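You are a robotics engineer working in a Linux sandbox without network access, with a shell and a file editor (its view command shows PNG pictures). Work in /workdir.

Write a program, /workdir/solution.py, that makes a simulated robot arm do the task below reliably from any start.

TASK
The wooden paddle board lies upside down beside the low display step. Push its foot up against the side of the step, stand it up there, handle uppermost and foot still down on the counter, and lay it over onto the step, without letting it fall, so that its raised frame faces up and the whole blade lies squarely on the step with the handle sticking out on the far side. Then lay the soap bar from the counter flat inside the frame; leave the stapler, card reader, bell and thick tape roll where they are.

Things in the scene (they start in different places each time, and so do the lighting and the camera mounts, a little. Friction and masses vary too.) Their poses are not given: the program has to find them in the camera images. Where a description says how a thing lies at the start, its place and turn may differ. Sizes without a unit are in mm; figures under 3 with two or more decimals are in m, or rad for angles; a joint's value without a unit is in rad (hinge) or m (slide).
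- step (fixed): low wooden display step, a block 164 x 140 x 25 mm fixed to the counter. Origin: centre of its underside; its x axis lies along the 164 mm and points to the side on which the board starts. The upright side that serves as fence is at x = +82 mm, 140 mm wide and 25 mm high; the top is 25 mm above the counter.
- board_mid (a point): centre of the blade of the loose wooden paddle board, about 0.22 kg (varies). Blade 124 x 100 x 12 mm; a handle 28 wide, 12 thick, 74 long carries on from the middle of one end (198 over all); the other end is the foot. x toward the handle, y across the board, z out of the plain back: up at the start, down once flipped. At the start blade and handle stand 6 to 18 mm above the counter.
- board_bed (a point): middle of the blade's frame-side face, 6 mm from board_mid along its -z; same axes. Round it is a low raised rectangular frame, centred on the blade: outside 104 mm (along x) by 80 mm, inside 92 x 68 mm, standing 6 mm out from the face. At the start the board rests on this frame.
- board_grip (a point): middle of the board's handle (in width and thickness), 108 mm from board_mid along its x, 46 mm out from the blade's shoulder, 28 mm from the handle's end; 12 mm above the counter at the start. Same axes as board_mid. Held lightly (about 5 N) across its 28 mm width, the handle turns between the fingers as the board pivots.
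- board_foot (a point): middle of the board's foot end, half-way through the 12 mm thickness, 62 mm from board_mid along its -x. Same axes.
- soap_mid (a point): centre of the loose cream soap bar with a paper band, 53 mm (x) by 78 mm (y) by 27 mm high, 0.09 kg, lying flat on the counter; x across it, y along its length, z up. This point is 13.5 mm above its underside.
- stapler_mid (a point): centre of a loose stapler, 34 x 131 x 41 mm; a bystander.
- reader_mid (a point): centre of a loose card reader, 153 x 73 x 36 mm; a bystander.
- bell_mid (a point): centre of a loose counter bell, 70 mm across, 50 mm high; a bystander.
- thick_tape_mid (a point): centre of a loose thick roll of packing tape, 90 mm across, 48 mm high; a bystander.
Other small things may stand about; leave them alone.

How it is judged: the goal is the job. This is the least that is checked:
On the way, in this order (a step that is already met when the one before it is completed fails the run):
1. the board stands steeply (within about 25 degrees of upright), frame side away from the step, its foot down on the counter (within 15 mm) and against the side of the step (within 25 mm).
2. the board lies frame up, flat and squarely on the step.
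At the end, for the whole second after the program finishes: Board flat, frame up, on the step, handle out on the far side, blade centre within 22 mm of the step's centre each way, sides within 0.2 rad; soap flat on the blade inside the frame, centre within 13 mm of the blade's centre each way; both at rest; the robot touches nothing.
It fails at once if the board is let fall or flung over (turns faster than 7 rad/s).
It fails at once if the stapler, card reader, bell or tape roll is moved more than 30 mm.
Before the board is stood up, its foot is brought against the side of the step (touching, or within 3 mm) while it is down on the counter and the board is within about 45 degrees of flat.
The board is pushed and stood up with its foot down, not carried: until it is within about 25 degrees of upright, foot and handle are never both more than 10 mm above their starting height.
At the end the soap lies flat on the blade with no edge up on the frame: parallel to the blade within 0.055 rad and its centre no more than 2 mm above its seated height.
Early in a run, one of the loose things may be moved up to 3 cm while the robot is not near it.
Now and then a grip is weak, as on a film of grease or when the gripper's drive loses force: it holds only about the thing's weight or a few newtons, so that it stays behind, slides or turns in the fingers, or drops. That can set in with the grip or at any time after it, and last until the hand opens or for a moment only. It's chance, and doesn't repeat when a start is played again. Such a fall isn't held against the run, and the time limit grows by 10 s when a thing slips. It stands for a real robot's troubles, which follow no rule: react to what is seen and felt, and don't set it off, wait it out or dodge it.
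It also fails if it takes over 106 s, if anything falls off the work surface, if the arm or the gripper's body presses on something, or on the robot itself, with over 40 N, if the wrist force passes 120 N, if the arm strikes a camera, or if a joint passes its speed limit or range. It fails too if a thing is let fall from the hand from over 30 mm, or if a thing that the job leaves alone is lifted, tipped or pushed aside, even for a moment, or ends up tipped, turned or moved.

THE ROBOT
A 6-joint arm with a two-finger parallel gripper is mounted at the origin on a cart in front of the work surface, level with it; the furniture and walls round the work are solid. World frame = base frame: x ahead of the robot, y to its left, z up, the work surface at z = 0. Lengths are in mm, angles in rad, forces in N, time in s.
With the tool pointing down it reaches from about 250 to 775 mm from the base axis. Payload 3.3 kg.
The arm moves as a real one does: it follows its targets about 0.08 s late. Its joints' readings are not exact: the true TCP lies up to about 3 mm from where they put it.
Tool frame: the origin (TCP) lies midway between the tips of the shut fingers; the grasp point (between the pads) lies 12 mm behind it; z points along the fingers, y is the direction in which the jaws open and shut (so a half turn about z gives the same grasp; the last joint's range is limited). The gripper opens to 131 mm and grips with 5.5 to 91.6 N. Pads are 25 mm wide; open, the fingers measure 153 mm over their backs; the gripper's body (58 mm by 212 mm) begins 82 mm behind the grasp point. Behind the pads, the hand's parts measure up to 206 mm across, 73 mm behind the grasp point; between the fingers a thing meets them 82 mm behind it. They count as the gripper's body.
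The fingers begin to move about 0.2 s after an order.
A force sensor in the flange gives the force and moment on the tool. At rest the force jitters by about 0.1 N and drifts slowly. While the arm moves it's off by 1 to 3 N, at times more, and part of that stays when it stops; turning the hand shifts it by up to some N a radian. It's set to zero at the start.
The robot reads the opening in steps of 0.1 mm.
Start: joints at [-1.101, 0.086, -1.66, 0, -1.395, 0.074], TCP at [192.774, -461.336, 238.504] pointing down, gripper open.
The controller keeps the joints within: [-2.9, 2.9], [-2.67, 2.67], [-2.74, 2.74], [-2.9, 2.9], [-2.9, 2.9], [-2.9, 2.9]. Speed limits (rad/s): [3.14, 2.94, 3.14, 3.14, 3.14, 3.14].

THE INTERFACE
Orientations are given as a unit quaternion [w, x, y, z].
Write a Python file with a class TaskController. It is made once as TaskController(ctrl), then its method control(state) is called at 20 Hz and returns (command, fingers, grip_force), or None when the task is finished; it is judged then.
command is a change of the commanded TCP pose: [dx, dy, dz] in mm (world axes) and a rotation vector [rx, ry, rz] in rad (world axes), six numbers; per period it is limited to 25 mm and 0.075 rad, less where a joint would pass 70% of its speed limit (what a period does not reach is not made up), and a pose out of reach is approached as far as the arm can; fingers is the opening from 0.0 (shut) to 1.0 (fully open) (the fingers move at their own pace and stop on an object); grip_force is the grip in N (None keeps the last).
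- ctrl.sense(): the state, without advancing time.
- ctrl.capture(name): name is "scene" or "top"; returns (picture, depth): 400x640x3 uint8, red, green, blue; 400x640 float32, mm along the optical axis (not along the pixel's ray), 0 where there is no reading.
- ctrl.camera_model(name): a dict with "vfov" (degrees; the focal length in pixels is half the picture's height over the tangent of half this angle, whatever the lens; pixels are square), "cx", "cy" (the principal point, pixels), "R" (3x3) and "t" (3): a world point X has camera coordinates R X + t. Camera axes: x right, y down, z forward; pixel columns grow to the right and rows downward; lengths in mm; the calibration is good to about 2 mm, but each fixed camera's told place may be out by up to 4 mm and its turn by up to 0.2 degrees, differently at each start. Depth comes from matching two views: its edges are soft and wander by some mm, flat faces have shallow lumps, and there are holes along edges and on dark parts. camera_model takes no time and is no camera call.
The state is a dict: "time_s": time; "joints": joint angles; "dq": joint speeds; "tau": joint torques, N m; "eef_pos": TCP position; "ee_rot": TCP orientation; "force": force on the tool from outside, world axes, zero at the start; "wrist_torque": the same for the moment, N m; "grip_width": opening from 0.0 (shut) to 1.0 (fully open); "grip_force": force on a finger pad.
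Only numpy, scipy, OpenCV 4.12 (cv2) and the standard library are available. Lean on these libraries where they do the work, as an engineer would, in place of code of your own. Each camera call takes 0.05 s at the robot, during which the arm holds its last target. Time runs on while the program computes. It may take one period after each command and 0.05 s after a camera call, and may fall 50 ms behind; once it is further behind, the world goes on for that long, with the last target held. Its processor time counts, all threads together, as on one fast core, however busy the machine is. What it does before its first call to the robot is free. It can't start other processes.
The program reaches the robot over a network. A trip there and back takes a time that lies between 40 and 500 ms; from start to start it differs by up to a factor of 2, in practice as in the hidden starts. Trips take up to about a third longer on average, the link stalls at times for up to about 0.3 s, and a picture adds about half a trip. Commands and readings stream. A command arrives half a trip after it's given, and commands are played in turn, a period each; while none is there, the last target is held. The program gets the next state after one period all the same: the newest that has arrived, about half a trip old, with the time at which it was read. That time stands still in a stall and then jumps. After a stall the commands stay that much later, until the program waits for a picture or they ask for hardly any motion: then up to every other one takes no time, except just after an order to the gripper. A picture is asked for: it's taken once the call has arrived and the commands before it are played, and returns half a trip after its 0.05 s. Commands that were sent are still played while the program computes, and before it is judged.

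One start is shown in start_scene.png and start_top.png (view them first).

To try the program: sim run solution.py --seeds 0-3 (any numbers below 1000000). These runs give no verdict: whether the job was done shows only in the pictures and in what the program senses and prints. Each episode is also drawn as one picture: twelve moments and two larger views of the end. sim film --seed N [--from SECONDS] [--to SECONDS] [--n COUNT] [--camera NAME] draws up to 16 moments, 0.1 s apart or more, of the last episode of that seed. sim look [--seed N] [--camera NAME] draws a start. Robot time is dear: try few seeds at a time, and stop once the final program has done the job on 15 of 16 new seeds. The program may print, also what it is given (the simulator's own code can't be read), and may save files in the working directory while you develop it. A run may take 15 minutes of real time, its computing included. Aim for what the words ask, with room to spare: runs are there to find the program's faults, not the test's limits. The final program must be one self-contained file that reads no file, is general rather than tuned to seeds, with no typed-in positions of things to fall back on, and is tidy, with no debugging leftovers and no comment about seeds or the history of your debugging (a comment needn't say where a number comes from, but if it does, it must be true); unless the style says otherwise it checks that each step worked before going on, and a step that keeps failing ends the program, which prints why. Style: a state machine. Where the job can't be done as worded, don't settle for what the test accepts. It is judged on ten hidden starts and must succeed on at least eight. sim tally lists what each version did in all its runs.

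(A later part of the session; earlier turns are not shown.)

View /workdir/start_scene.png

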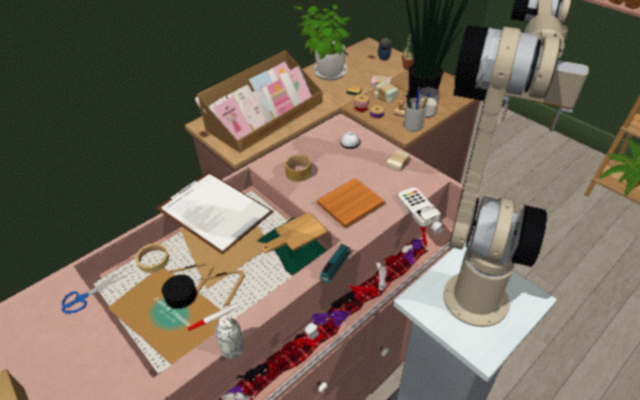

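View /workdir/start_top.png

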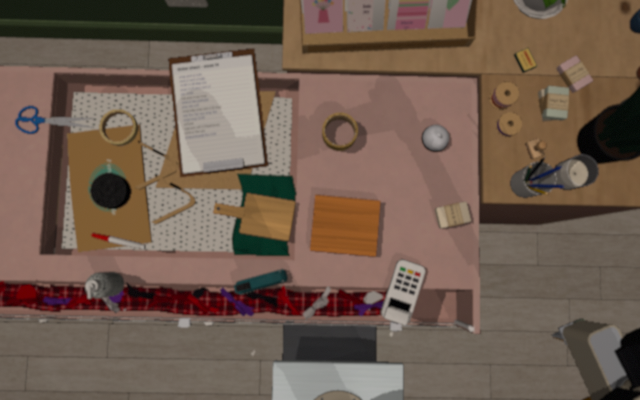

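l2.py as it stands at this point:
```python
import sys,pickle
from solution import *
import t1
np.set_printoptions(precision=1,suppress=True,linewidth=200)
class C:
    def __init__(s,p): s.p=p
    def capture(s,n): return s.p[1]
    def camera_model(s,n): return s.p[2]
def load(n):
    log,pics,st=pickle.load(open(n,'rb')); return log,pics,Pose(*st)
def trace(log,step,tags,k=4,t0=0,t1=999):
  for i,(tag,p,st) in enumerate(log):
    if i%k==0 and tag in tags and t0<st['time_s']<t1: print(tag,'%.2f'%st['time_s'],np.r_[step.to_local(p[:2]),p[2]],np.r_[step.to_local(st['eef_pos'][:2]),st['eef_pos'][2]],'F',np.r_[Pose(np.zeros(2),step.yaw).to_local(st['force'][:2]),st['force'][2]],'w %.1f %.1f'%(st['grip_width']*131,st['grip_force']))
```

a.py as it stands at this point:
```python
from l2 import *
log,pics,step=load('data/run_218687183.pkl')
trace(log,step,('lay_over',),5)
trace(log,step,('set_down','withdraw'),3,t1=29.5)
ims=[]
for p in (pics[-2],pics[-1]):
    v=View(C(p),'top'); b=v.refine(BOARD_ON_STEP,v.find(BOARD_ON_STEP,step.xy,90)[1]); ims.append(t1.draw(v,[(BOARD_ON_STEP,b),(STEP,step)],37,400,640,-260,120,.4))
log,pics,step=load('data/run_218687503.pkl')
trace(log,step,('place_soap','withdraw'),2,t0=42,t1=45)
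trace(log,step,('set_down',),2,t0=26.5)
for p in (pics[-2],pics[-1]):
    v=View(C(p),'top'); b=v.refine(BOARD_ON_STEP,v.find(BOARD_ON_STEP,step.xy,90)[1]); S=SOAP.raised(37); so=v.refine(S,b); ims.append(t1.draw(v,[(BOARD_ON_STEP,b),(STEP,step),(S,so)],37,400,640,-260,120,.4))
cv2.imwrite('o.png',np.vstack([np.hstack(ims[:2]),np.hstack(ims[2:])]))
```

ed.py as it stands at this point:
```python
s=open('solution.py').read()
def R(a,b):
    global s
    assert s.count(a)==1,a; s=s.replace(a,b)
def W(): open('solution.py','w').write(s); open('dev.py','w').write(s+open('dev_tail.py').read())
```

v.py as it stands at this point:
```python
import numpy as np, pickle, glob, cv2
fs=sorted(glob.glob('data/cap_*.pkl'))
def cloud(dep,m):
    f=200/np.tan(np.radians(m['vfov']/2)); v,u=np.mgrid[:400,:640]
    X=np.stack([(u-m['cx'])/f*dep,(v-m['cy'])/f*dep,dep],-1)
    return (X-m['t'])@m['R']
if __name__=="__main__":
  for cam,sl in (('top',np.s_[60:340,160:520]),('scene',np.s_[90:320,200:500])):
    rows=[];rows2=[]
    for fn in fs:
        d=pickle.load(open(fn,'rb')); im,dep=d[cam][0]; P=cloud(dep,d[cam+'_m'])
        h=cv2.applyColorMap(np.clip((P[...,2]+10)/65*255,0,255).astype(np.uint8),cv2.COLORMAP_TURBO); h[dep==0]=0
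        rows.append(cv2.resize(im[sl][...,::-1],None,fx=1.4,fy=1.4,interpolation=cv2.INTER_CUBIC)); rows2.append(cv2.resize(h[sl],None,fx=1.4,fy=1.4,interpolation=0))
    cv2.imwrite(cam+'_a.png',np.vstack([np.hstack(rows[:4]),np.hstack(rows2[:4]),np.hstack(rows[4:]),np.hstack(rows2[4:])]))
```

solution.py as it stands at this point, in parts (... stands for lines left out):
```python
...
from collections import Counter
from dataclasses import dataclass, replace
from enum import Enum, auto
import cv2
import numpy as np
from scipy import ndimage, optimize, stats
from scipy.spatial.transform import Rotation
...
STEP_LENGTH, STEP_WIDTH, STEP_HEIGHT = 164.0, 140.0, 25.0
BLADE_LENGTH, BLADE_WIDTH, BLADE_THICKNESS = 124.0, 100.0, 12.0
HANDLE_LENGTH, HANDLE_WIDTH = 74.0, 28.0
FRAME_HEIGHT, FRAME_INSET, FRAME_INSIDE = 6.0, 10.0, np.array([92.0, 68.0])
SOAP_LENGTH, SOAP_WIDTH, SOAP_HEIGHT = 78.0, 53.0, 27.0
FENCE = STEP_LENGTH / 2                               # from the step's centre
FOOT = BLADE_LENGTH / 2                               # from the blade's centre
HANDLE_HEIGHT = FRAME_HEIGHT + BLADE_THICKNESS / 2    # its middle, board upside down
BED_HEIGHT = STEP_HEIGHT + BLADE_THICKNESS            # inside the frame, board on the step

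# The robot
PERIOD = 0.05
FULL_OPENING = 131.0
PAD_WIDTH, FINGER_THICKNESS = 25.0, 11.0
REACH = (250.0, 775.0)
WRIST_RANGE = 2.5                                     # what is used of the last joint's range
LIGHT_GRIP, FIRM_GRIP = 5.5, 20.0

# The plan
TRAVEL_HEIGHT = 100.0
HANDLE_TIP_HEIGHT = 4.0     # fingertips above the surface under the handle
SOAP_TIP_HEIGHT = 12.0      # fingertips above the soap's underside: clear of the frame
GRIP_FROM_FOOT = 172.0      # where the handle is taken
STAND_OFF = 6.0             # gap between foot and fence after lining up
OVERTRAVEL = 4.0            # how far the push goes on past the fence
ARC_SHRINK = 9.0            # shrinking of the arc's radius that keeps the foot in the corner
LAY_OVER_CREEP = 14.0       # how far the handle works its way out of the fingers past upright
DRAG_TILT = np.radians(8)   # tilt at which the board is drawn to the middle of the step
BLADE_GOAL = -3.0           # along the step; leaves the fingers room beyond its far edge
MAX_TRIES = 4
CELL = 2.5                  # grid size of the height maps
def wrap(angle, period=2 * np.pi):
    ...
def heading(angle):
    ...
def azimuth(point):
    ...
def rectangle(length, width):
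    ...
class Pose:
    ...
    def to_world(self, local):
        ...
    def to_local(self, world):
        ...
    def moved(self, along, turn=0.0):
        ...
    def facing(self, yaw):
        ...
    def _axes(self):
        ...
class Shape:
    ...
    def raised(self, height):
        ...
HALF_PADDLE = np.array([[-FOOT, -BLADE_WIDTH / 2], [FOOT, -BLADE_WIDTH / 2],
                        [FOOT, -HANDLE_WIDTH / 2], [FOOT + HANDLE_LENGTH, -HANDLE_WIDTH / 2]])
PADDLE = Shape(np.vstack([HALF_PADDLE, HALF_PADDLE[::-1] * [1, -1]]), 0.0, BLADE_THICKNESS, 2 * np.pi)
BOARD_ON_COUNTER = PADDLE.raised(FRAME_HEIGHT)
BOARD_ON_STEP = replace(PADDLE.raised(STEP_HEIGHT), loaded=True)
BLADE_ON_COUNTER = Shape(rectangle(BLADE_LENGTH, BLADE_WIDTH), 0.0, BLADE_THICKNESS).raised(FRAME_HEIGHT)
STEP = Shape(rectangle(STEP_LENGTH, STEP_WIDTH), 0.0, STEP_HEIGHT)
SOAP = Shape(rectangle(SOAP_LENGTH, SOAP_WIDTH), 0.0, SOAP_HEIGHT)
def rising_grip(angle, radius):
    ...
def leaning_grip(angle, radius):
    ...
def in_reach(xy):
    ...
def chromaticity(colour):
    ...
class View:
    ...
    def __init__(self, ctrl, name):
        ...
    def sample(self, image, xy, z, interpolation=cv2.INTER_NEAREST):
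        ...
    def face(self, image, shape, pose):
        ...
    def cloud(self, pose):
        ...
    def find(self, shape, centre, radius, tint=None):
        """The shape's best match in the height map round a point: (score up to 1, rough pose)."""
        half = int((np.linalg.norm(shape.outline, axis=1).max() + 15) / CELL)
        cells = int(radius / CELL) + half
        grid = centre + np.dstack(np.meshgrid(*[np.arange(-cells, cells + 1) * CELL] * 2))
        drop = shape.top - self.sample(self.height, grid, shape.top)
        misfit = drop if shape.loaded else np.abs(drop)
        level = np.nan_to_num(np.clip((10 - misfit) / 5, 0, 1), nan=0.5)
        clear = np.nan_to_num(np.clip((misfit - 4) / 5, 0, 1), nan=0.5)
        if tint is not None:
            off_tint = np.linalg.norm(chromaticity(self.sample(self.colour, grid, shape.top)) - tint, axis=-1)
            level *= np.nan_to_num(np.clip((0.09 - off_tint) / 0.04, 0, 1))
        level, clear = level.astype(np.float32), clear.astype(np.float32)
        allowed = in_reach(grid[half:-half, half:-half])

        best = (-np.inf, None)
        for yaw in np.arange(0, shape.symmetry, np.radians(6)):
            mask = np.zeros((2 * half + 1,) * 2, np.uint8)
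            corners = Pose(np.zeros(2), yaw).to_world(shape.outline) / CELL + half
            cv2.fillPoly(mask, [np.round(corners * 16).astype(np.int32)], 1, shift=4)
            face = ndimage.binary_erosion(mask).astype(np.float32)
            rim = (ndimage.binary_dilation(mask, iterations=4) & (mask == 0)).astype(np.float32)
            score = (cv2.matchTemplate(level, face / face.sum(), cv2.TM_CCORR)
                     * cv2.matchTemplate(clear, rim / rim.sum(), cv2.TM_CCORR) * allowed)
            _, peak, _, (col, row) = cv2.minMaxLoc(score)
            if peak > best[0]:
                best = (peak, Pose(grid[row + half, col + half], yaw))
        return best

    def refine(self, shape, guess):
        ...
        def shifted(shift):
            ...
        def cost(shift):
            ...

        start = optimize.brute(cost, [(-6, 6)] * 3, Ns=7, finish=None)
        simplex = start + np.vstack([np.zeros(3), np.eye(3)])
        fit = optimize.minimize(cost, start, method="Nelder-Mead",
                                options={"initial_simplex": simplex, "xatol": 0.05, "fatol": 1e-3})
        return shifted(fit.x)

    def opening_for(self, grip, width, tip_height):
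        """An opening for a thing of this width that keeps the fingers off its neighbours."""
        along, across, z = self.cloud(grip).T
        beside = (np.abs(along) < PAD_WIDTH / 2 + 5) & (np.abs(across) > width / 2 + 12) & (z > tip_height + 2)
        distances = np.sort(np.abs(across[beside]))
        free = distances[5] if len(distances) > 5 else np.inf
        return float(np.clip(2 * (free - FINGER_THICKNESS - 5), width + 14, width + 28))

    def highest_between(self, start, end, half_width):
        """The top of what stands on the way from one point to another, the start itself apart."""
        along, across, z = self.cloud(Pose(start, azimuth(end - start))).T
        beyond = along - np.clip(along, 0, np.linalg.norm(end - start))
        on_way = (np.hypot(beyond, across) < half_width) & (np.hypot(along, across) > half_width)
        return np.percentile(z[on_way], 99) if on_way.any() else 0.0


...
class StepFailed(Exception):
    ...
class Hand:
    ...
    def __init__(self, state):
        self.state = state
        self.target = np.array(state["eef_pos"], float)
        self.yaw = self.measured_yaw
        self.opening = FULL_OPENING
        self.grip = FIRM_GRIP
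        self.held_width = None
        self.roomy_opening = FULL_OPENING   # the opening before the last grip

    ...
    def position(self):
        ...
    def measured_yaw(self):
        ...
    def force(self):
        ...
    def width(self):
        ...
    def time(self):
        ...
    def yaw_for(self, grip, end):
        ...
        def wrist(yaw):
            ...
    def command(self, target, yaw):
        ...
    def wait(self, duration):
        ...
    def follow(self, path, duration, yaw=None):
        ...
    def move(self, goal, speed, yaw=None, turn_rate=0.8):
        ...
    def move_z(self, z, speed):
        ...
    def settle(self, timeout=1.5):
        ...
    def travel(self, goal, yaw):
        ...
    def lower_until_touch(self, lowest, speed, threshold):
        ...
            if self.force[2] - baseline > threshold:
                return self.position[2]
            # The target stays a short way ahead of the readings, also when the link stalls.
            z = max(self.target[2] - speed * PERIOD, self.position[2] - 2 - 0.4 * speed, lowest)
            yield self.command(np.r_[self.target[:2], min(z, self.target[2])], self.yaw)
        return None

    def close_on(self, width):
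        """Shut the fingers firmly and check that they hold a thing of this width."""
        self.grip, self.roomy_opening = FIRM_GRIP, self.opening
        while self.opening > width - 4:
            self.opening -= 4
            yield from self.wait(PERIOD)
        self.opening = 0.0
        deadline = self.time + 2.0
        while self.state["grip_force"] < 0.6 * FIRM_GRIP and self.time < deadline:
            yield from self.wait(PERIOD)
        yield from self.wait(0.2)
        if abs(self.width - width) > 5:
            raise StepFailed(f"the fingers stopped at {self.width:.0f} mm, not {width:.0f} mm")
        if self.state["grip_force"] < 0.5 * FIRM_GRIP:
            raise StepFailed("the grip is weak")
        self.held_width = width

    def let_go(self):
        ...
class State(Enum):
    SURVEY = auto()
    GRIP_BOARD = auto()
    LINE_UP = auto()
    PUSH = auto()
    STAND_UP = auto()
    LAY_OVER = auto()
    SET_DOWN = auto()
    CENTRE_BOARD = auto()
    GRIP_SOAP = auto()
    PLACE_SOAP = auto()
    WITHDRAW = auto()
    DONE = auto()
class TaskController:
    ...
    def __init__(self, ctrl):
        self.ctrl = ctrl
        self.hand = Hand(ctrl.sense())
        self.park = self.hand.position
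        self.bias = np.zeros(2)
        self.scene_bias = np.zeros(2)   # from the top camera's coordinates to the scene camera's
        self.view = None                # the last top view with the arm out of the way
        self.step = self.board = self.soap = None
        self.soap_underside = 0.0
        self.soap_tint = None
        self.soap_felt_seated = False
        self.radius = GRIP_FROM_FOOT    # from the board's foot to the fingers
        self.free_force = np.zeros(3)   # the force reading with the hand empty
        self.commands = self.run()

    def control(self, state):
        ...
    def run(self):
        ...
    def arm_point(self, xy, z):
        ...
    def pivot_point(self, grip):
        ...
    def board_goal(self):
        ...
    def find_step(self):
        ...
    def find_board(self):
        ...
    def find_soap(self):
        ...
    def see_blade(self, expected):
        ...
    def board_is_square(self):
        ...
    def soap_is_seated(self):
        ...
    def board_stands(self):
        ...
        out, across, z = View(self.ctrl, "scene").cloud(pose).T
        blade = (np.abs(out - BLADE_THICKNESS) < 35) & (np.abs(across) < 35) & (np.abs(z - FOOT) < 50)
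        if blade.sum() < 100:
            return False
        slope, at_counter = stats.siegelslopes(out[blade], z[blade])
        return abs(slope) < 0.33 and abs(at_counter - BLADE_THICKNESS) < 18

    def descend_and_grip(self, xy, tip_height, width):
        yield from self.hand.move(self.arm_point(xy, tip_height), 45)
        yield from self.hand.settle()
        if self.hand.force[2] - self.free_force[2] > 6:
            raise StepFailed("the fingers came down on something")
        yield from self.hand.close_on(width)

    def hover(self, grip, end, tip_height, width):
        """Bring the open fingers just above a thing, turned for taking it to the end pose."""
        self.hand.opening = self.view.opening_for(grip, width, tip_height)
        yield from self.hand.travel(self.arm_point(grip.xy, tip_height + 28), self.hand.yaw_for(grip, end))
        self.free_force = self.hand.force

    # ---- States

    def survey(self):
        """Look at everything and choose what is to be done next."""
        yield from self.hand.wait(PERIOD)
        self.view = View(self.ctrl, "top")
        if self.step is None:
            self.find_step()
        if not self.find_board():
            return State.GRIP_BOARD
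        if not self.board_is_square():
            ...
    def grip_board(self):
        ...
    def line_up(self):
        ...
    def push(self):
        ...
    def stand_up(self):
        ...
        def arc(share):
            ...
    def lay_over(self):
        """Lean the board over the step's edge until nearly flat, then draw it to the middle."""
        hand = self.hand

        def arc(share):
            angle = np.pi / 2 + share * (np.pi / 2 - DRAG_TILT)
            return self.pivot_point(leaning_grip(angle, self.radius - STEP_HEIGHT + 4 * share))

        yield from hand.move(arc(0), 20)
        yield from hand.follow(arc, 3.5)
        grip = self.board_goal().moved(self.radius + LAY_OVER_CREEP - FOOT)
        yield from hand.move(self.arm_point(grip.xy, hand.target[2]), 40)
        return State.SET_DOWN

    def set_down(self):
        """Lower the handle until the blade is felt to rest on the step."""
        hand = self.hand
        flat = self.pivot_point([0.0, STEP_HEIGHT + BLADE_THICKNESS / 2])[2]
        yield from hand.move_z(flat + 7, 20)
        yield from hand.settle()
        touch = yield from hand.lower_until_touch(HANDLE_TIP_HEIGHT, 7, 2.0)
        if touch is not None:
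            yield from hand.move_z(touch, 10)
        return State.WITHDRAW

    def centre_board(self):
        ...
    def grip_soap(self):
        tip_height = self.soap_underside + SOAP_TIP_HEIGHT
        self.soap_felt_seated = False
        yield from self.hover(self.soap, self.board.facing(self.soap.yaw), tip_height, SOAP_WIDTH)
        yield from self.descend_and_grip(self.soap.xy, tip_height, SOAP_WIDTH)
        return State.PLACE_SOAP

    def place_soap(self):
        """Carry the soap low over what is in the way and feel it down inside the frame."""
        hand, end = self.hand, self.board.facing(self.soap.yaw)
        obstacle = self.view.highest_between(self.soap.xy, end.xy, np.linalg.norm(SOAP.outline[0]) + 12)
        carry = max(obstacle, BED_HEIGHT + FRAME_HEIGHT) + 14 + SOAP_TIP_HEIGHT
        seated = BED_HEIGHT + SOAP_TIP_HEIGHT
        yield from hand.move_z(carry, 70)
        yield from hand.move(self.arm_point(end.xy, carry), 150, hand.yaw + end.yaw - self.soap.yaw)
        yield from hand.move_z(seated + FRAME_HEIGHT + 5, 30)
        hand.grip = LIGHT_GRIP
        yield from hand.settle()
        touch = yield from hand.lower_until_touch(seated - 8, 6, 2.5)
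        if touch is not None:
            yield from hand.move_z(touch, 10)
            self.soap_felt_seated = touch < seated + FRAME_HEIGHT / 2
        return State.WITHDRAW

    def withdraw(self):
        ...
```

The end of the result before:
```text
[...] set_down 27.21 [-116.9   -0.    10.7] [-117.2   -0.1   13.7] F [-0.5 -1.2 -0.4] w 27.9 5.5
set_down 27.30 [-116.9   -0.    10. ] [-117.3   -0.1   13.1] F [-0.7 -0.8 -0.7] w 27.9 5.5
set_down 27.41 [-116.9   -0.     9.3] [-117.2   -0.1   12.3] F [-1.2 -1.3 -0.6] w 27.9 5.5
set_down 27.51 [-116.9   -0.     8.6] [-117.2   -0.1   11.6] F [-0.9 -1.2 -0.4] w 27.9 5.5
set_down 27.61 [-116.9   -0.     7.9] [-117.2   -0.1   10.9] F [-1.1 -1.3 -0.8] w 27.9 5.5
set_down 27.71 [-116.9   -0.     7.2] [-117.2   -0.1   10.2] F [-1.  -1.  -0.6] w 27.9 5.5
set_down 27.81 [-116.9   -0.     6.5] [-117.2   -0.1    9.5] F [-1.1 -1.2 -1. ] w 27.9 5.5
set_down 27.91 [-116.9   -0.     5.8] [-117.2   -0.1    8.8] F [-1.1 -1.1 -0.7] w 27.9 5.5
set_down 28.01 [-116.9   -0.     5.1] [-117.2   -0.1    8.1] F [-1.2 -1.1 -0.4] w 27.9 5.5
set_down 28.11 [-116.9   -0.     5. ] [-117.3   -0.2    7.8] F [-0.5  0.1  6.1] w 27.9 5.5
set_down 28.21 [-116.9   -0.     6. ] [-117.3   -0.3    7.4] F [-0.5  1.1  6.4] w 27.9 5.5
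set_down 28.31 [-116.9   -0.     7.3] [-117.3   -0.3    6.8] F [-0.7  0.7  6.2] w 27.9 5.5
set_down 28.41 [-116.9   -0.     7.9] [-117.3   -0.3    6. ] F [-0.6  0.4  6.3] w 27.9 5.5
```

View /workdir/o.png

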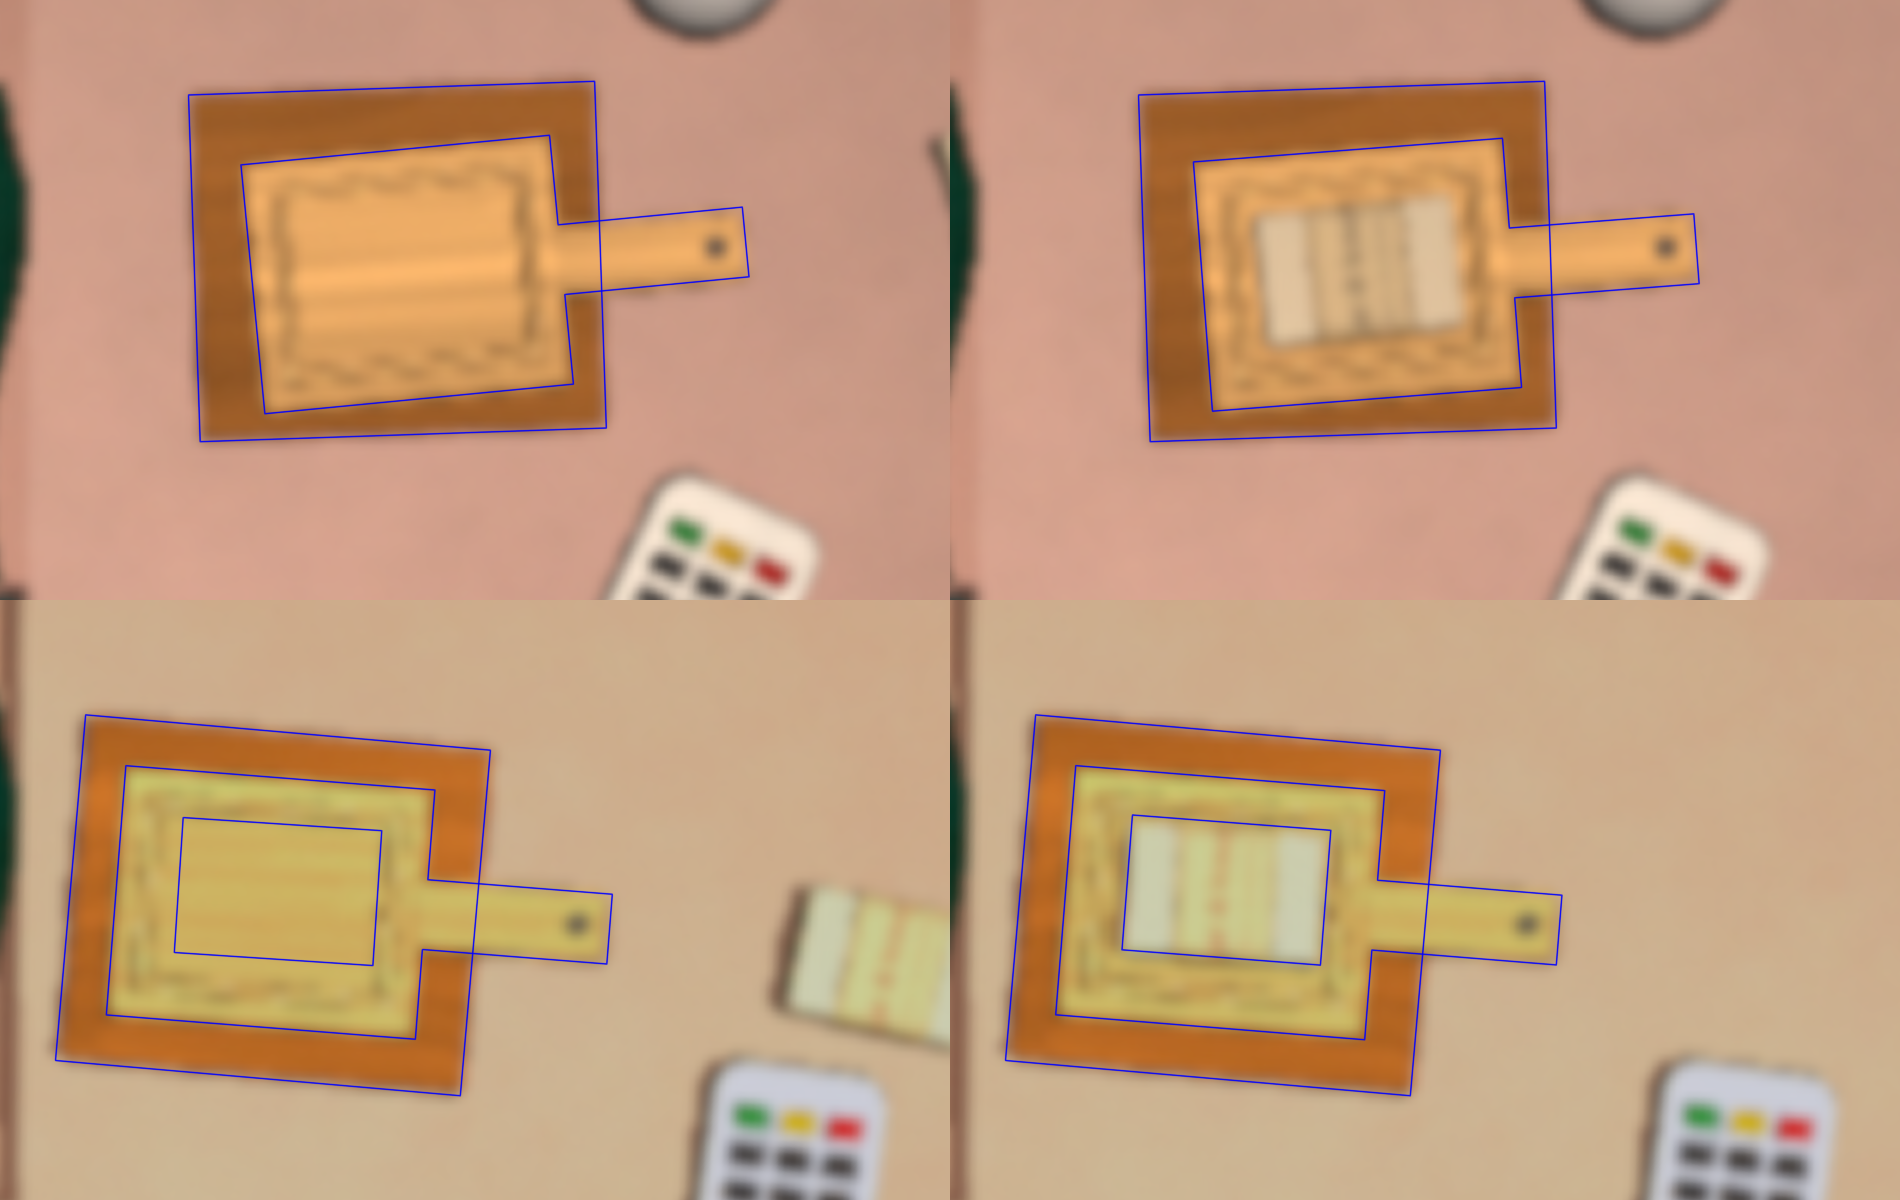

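```bash
cd /workdir; cat > a.py <<'E'
from l2 import *
log,pics,step=load('data/run_218687503.pkl')
trace(log,step,('place_soap','grip_soap'),2,t0=36.5,t1=42)
v=View(C(pics[-1]),'top'); b=v.refine(BOARD_ON_STEP,v.find(BOARD_ON_STEP,step.xy,90)[1]); S=SOAP.raised(37); so=v.refine(S,b); print(v.face(v.height,S,so))
E
python3 a.py
```

```text
grip_soap 36.57 [-250.     0.9   36.5] [-249.4    0.9   39.4] F [ 0.3 -1.3  0.3] w 67.4 0.0
grip_soap 36.66 [-250.     0.9   31. ] [-249.5    0.9   39.4] F [ 0.4 -1.5  0.4] w 67.4 0.0
grip_soap 36.77 [-250.     0.9   24.3] [-249.7    0.9   39.5] F [-0.1 -1.3  0. ] w 67.4 0.0
grip_soap 36.87 [-250.     0.9   18. ] [-250.2    0.2   39.5] F [ 0.1 -1.1  0.3] w 67.4 0.0
grip_soap 36.97 [-250.     0.9   13.6] [-250.7   -1.    38.3] F [ 0.1 -1.2  0.8] w 67.4 0.0
grip_soap 37.06 [-250.     0.9   12. ] [-250.7   -1.    33.2] F [ 0.4 -1.4  0.3] w 67.4 0.0
grip_soap 37.17 [-250.     0.9   12. ] [-250.4    0.1   24.2] F [-0.2 -1.4  0.6] w 67.4 0.0
grip_soap 37.27 [-250.     0.9   12. ] [-250.2    0.9   17. ] F [-0.5 -0.7  0.2] w 67.4 0.0
grip_soap 37.37 [-250.     0.9   12. ] [-250.1    1.3   12.7] F [-0.  -1.2 -0.9] w 67.4 0.0
grip_soap 37.47 [-250.     0.9   12. ] [-250.1    1.2   11.9] F [-0.2 -1.4  0.8] w 67.4 0.0
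grip_soap 37.57 [-250.     0.9   12. ] [-250.1    1.1   11.9] F [-0.3 -1.7  0.3] w 67.4 0.0
grip_soap 37.67 [-250.     0.9   12. ] [-250.1    1.1   11.9] F [-0.3 -1.3  0.3] w 67.4 0.0
grip_soap 37.77 [-250.     0.9   12. ] [-250.1    1.2   11.9] F [-0.2 -1.3  0.2] w 67.4 0.0
grip_soap 37.87 [-250.     0.9   12. ] [-250.1    1.1   11.9] F [-0.2 -1.3  0.5] w 67.4 0.0
grip_soap 37.96 [-250.     0.9   12. ] [-250.1    1.1   11.9] F [-0.2 -1.3  0.5] w 67.4 0.0
grip_soap 38.07 [-250.     0.9   12. ] [-250.1    1.1   11.9] F [-0.6 -1.4  0.3] w 67.4 0.0
grip_soap 38.17 [-250.     0.9   12. ] [-250.1    1.1   11.9] F [-0.2 -1.2  0.4] w 61.5 0.0
grip_soap 38.26 [-250.     0.9   12. ] [-250.1    1.2   11.9] F [-0.2 -0.8  0.5] w 54.2 0.2
grip_soap 38.37 [-250.     0.9   12. ] [-250.1    1.2   11.9] F [-0.2 -1.3 -0.1] w 53.0 20.0
grip_soap 38.46 [-250.     0.9   12. ] [-250.1    1.2   11.9] F [-0.2 -1.3  0. ] w 53.0 20.0
place_soap 38.57 [-250.     0.9   12.5] [-250.1    1.1   11.9] F [-0.3 -1.1 -0.1] w 53.0 20.0
place_soap 38.67 [-250.     0.9   16.3] [-250.1    1.2   11.9] F [-0.4 -1.  -0.2] w 53.0 20.0
place_soap 38.77 [-250.     0.9   23.3] [-250.1    1.1   11.9] F [-0.3 -1.6 -0.3] w 53.0 20.0
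place_soap 38.87 [-250.     0.9   32.7] [-250.1    1.1   11.9] F [-0.2 -1.3 -0. ] w 53.0 20.0
place_soap 38.97 [-250.     0.9   43.1] [-250.2    0.9   12.4] F [ 0.2 -0.9 -1.6] w 53.0 20.0
place_soap 39.07 [-250.     0.9   53.2] [-250.     1.6   16.2] F [-0.3 -1.5 -1.8] w 53.0 20.0
place_soap 39.17 [-250.     0.9   61.6] [-249.6    2.6   24.3] F [-0.6 -0.3 -1.2] w 53.0 20.0
place_soap 39.27 [-250.     0.9   67.1] [-250.     1.4   35.6] F [-1. -2. -1.] w 53.0 20.0
place_soap 39.37 [-250.     0.9   69. ] [-250.3    0.6   47.1] F [ 0.2 -2.1 -0.5] w 53.0 20.0
place_soap 39.47 [-247.9    0.9   69. ] [-250.3    0.4   57.1] F [-0.6 -0.8 -0.3] w 53.0 20.0
place_soap 39.57 [-241.5    0.9   69. ] [-250.4    0.3   64.7] F [ 0.1 -1.7  0.3] w 53.0 20.0
place_soap 39.67 [-231.2    0.8   69. ] [-250.3    0.3   69.1] F [ 0.6 -1.  -0.5] w 53.0 20.0
place_soap 39.77 [-217.2    0.8   69. ] [-250.3    0.5   69.9] F [-0.2 -0.9 -1.1] w 53.0 20.0
place_soap 39.87 [-200.     0.7   69. ] [-249.1   -0.2   70.5] F [-1.2 -1.2 -0.5] w 53.0 20.0
place_soap 39.97 [-180.3    0.6   69. ] [-241.6   -0.1   70.8] F [-1.2 -1.3  0.2] w 53.0 20.0
place_soap 40.07 [-158.7    0.6   69. ] [-228.7    1.5   70.1] F [-1.3 -0.2 -0.7] w 53.0 20.0
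place_soap 40.17 [-135.9    0.5   69. ] [-212.8    1.4   69.8] F [-0.2 -2.8 -0.9] w 53.0 20.0
place_soap 40.27 [-112.7    0.4   69. ] [-194.2    1.2   69.8] F [-0.9 -1.6 -2. ] w 53.0 20.0
place_soap 40.37 [-89.9   0.3  69. ] [-173.8    1.1   69.9] F [-0.7 -0.3 -0.4] w 53.0 20.0
place_soap 40.46 [-68.2   0.2  69. ] [-153.6    1.    69.9] F [-0.7  0.3 -0.2] w 53.0 20.0
place_soap 40.57 [-48.5   0.2  69. ] [-128.7    1.    70. ] F [-0.6 -0.3  0.6] w 53.0 20.0
place_soap 40.67 [-31.3   0.1  69. ] [-105.5    0.9   70. ] F [ 1.9 -1.7 -0.3] w 53.0 20.0
place_soap 40.77 [-17.4   0.1  69. ] [-82.9   0.9  70.1] F [-0.3 -2.1 -0.3] w 53.0 20.0
place_soap 40.87 [-7.  0. 69.] [-61.7   0.8  70.1] F [-0.6 -1.7 -0.2] w 53.0 20.0
place_soap 40.96 [-0.7 -0.  69. ] [-44.1   0.9  70.1] F [-0.3 -2.3 -0.6] w 53.0 20.0
place_soap 41.07 [ 1.5 -0.  69. ] [-26.4   1.6  70.1] F [ 0.1 -0.8  0.5] w 53.0 20.0
place_soap 41.17 [ 1.5 -0.  66.8] [-13.7   2.3  70.2] F [ 1.2 -1.4 -1.5] w 53.0 20.0
place_soap 41.27 [ 1.5 -0.  62.2] [-4.6  1.5 70.4] F [ 0.2 -1.3 -1.5] w 53.0 20.0
place_soap 41.37 [ 1.5 -0.  60. ] [ 0.4  0.6 70.2] F [-0.1 -0.6 -0.2] w 53.0 20.0
place_soap 41.47 [ 1.5 -0.  60. ] [ 1.4  0.3 69.4] F [-0.2 -0.9 -0.3] w 53.0 20.0
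place_soap 41.57 [ 1.5 -0.  60. ] [ 1.7 -1.2 67.2] F [-0.7 -1.1 -0.7] w 53.0 20.0
place_soap 41.67 [ 1.5 -0.  60. ] [ 2.  -2.6 63.6] F [-0.3 -1.4 -1.2] w 53.0 20.0
place_soap 41.77 [ 1.5 -0.  60. ] [ 1.8 -1.6 61.1] F [-0.1 -1.  -0.8] w 53.1 5.5
place_soap 41.87 [ 1.5 -0.  60. ] [ 1.6 -0.8 60.5] F [ 0.1 -0.9 -0.7] w 53.1 5.5
place_soap 41.97 [ 1.5 -0.  60. ] [ 1.5 -0.4 60.3] F [ 0.2 -0.9 -0.6] w 53.1 5.5
63.492992
```

```bash
cd /workdir; sim tally; cat > a.py <<'E'
from l2 import *
log,pics,step=load('data/run_218687503.pkl')
ims=[t1.draw(View(C(p),'top'),[],22,380,620,-360,-120,.4) for p in (pics[0],pics[-2],pics[-1])]
cv2.imwrite('o.png',np.hstack(ims))
E
python3 a.py
```

View /workdir/o.png

```text
version 1, cap.py: 8 runs, on seeds 0-7; peak wrist force 0 N, highest fall 0 mm, largest shift of a thing to be left alone 0 mm
version 2, e1.py: 1 runs, on seeds 0; peak wrist force 42 N, highest fall 0 mm, largest shift of a thing to be left alone 0 mm
version 3, dev.py: 3 runs, on seeds 0-2; peak wrist force 28 N, highest fall 1 mm, largest shift of a thing to be left alone 0 mm
version 4, dev.py: 3 runs, on seeds 0-2; peak wrist force 28 N, highest fall 0 mm, largest shift of a thing to be left alone 0 mm
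version 5, dev.py: 3 runs, on seeds 3-5; peak wrist force 10 N, highest fall 0 mm, largest shift of a thing to be left alone 0 mm
The program as it stands hasn't run.
```

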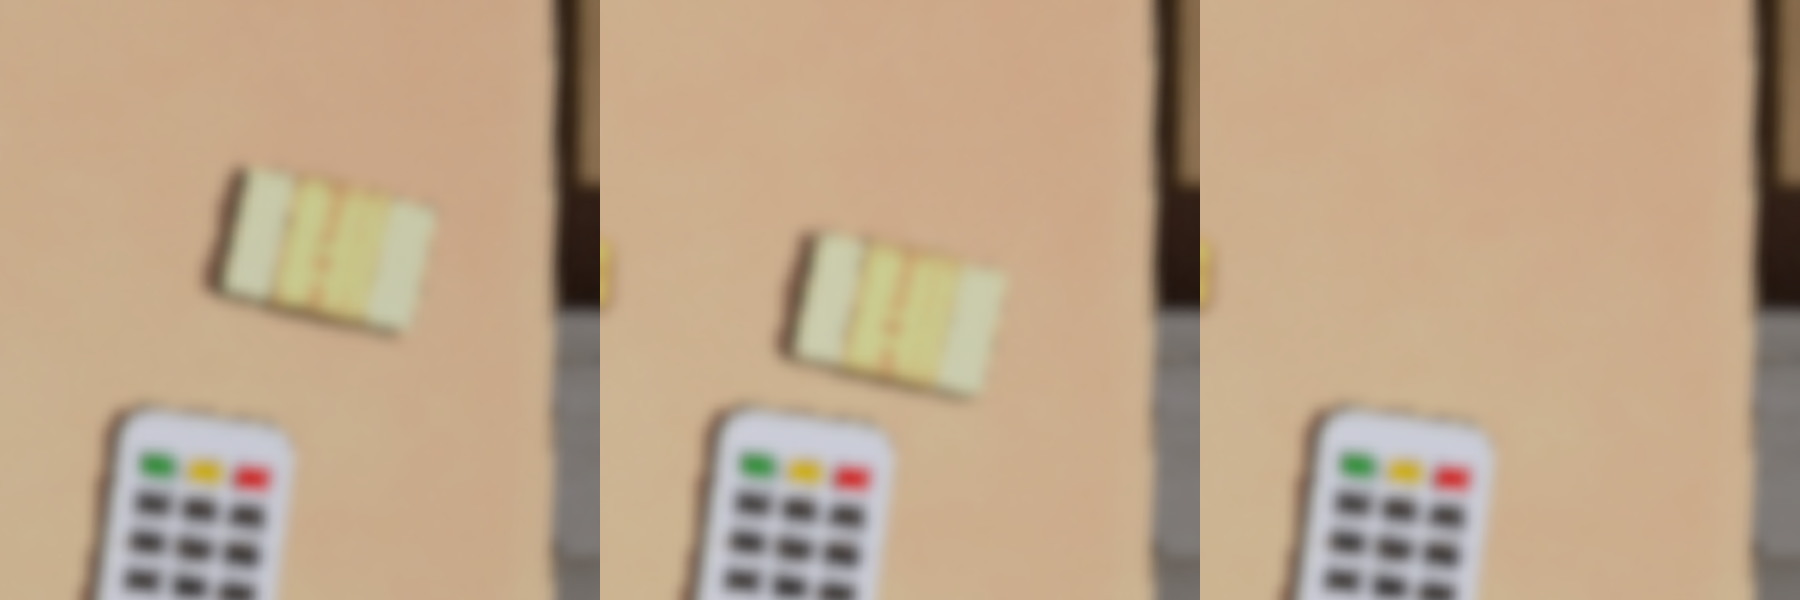

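```bash
cd /workdir; python3 - <<'E'
from ed import *
import ed
def between(a,b):
    i=ed.s.index(a); return ed.s[i:ed.s.index(b,i)]
R(between("    def opening_for(","    def highest_between"),'''    def finger_room(self, grip, width, tip_height):
        """The play each finger can have, both to a thing of this width and to its neighbours."""
        along, across, z = np.abs(self.cloud(grip)[:, :2]).T.tolist() + [None]
''')
R('''        along, across, z = np.abs(self.cloud(grip)[:, :2]).T.tolist() + [None]
''','''        along, across, z = self.cloud(grip).T
        along, across = np.abs(along), np.abs(across)
        if np.sum((along < BODY[0] / 2 + 10) & (across < BODY[1] / 2 + 10) & (z > tip_height + BODY_HEIGHT - 10)) > 10:
            return 0.0
        beside = (along < PAD_WIDTH / 2 + 6) & (across > width / 2 + 8) & (z > tip_height + 2)
        distances = np.sort(across[beside])
        free = distances[5] if len(distances) > 5 else np.inf
        return min((free - width / 2 - FINGER_THICKNESS) / 2, FINGER_PLAY[1])

    def opening_for(self, grip, width, tip_height):
        return width + 2 * max(self.finger_room(grip, width, tip_height), FINGER_PLAY[0])

''')
R("REACH = (250","BODY, BODY_HEIGHT = (58.0, 212.0), 85.0               # the gripper's body; its height over the tips\nREACH = (250")
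R("GRIP_FROM_FOOT = 172.0 ","FINGER_PLAY = (7.0, 14.0)   # least and most room between an open finger and the thing\nGRIP_FROM_FOOT = 172.0 ")
R("(0.09 - off_tint) / 0.04","(0.07 - off_tint) / 0.03")
R('''    def close_on(self''','''    def ease_off(self, free_force, highest):
        """Rise slowly until the hand no longer presses down."""
        while self.force[2] - free_force > 1.0 and self.target[2] < highest:
            yield self.command(self.target + [0.0, 0.0, 3 * PERIOD], self.yaw)

    def close_on(self''')
R(between("    def descend_and_grip(","    def hover("),'''    def descend_and_grip(self, xy, tip_height, width):
        hand = self.hand
        yield from hand.move(self.arm_point(xy, tip_height + 20), 30)
        if (yield from hand.lower_until_touch(tip_height, 15, 5.0)) is not None:
            raise StepFailed("the fingers came down on something")
        yield from hand.close_on(width)

    def choose_soap_grip(self, tip_height):
        """(turn, shift, width) of the most central grip, across if possible, with room for the fingers."""
        def merit(option):
            turn, shift, width = option
            room = self.view.finger_room(self.soap.moved(0, turn).moved(shift), width, tip_height)
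            return min(room, 11) - 0.1 * abs(shift) - 1.0 * turn

        across = [(0.0, shift, SOAP_WIDTH) for shift in (0, -7, 7, -14, 14)]
        lengthwise = [(np.pi / 2, shift, SOAP_LENGTH) for shift in (0, -8, 8)]
        return max(across + lengthwise, key=merit)

''')
R('''        grip = self.board_goal().moved(self.radius + LAY_OVER_CREEP - FOOT)
        yield from hand.move(self.arm_point(grip.xy, hand.target[2]), 40)
''','''        grip = self.board_goal().moved(self.radius + LAY_OVER_CREEP - FOOT)
        hand.roomy_opening = self.view.opening_for(grip, HANDLE_WIDTH, HANDLE_TIP_HEIGHT)
        hand.grip = FIRM_GRIP   # keeps the blade in line while it slides
        yield from hand.move(self.arm_point(grip.xy, hand.target[2]), 40)
        hand.grip = LIGHT_GRIP
        yield from hand.wait(0.2)
''')
R('''        touch = yield from hand.lower_until_touch(HANDLE_TIP_HEIGHT, 7, 2.0)
        if touch is not None:
            yield from hand.move_z(touch, 10)
''','''        hanging = hand.force[2]
        touch = yield from hand.lower_until_touch(HANDLE_TIP_HEIGHT, 6, 2.0)
        if touch is not None:
            yield from hand.move_z(touch, 10)
            yield from hand.ease_off(hanging, touch + 3)
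''')
R(between("        self.soap_felt_seated = False\n        yield from self.hover(self.soap","        carry = max"),'''        turn, shift, width = self.choose_soap_grip(tip_height)
        grip, end = (pose.moved(0, turn).moved(shift) for pose in (self.soap, self.board.facing(self.soap.yaw)))
        self.soap_felt_seated, self.soap_route = False, (grip, end)
        yield from self.hover(grip, end, tip_height, width)
        yield from self.descend_and_grip(grip.xy, tip_height, width)
        return State.PLACE_SOAP

    def place_soap(self):
        """Carry the soap low over what is in the way and feel it down inside the frame."""
        hand, (grip, end) = self.hand, self.soap_route
        obstacle = self.view.highest_between(self.soap.xy, self.board.xy, np.linalg.norm(SOAP.outline[0]) + 12)
''')
R("hand.yaw + end.yaw - self.soap.yaw","hand.yaw + end.yaw - grip.yaw")
R("        self.soap_felt_seated = False\n        self.radius","        self.soap_route = None          # the hand's poses for taking the soap and for laying it down\n        self.soap_felt_seated = False\n        self.radius")
R("# the opening before the last grip","# how far there is room to open again")
W()
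E
cat > a.py <<'E'
from l2 import *
import glob,types
def go(v,so):
    o=types.SimpleNamespace(view=v,soap=so); c=TaskController.choose_soap_grip(o,12)
    print(c,'%.1f'%v.finger_room(so.moved(0,c[0]).moved(c[1]),c[2],12),'%.1f'%v.finger_room(so,53,12),end=' | ')
for fn in sorted(glob.glob('data/cap_*')):
  for i in (0,1):
    v=View(t1.C(pickle.load(open(fn,'rb')),i),'top'); so=v.refine(SOAP,v.find(SOAP,np.array([500.,0]),450)[1]); go(v,so)
    b=v.refine(BOARD_ON_COUNTER,v.find(BOARD_ON_COUNTER,np.array([500.,200]),150)[1]); st=v.refine(STEP,v.find(STEP,np.array([500.,0]),150)[1]).facing(1.57)
    print('handle %.1f far %.1f'%(v.finger_room(b.moved(110),28,4),v.finger_room(st.moved(-118),28,4)))
log,pics,step=load('data/run_218687503.pkl'); v=View(C(pics[-2]),'top'); go(v,v.refine(SOAP,v.find(SOAP,np.array([500.,0]),450)[1]))
E
python3 a.py
```

```text
(0.0, 0, 53.0) 14.0 14.0 | handle 14.0 far 14.0
(0.0, 0, 53.0) 14.0 14.0 | handle 14.0 far 14.0
(0.0, 0, 53.0) 14.0 14.0 | handle 14.0 far 14.0
(0.0, 0, 53.0) 14.0 14.0 | handle 14.0 far 14.0
(0.0, 0, 53.0) 14.0 14.0 | handle 14.0 far 14.0
(0.0, 0, 53.0) -1.2 -1.2 | handle 14.0 far 14.0
(0.0, 0, 53.0) 14.0 14.0 | handle 14.0 far 14.0
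(0.0, 0, 53.0) 14.0 14.0 | handle 14.0 far 14.0
(0.0, 0, 53.0) 14.0 14.0 | handle 14.0 far 14.0
(0.0, 0, 53.0) 14.0 14.0 | handle 14.0 far 14.0
(0.0, 0, 53.0) 14.0 14.0 | handle 13.2 far 14.0
(0.0, 0, 53.0) 14.0 14.0 | handle 11.2 far 14.0
(0.0, 0, 53.0) 14.0 14.0 | handle 14.0 far 14.0
(0.0, 0, 53.0) 14.0 14.0 | handle 14.0 far 14.0
(0.0, 0, 53.0) 14.0 14.0 | handle 14.0 far 14.0
(0.0, 0, 53.0) 14.0 14.0 | handle 14.0 far 14.0
(1.5707963267948966, 0, 78.0) 14.0 3.3 |
```

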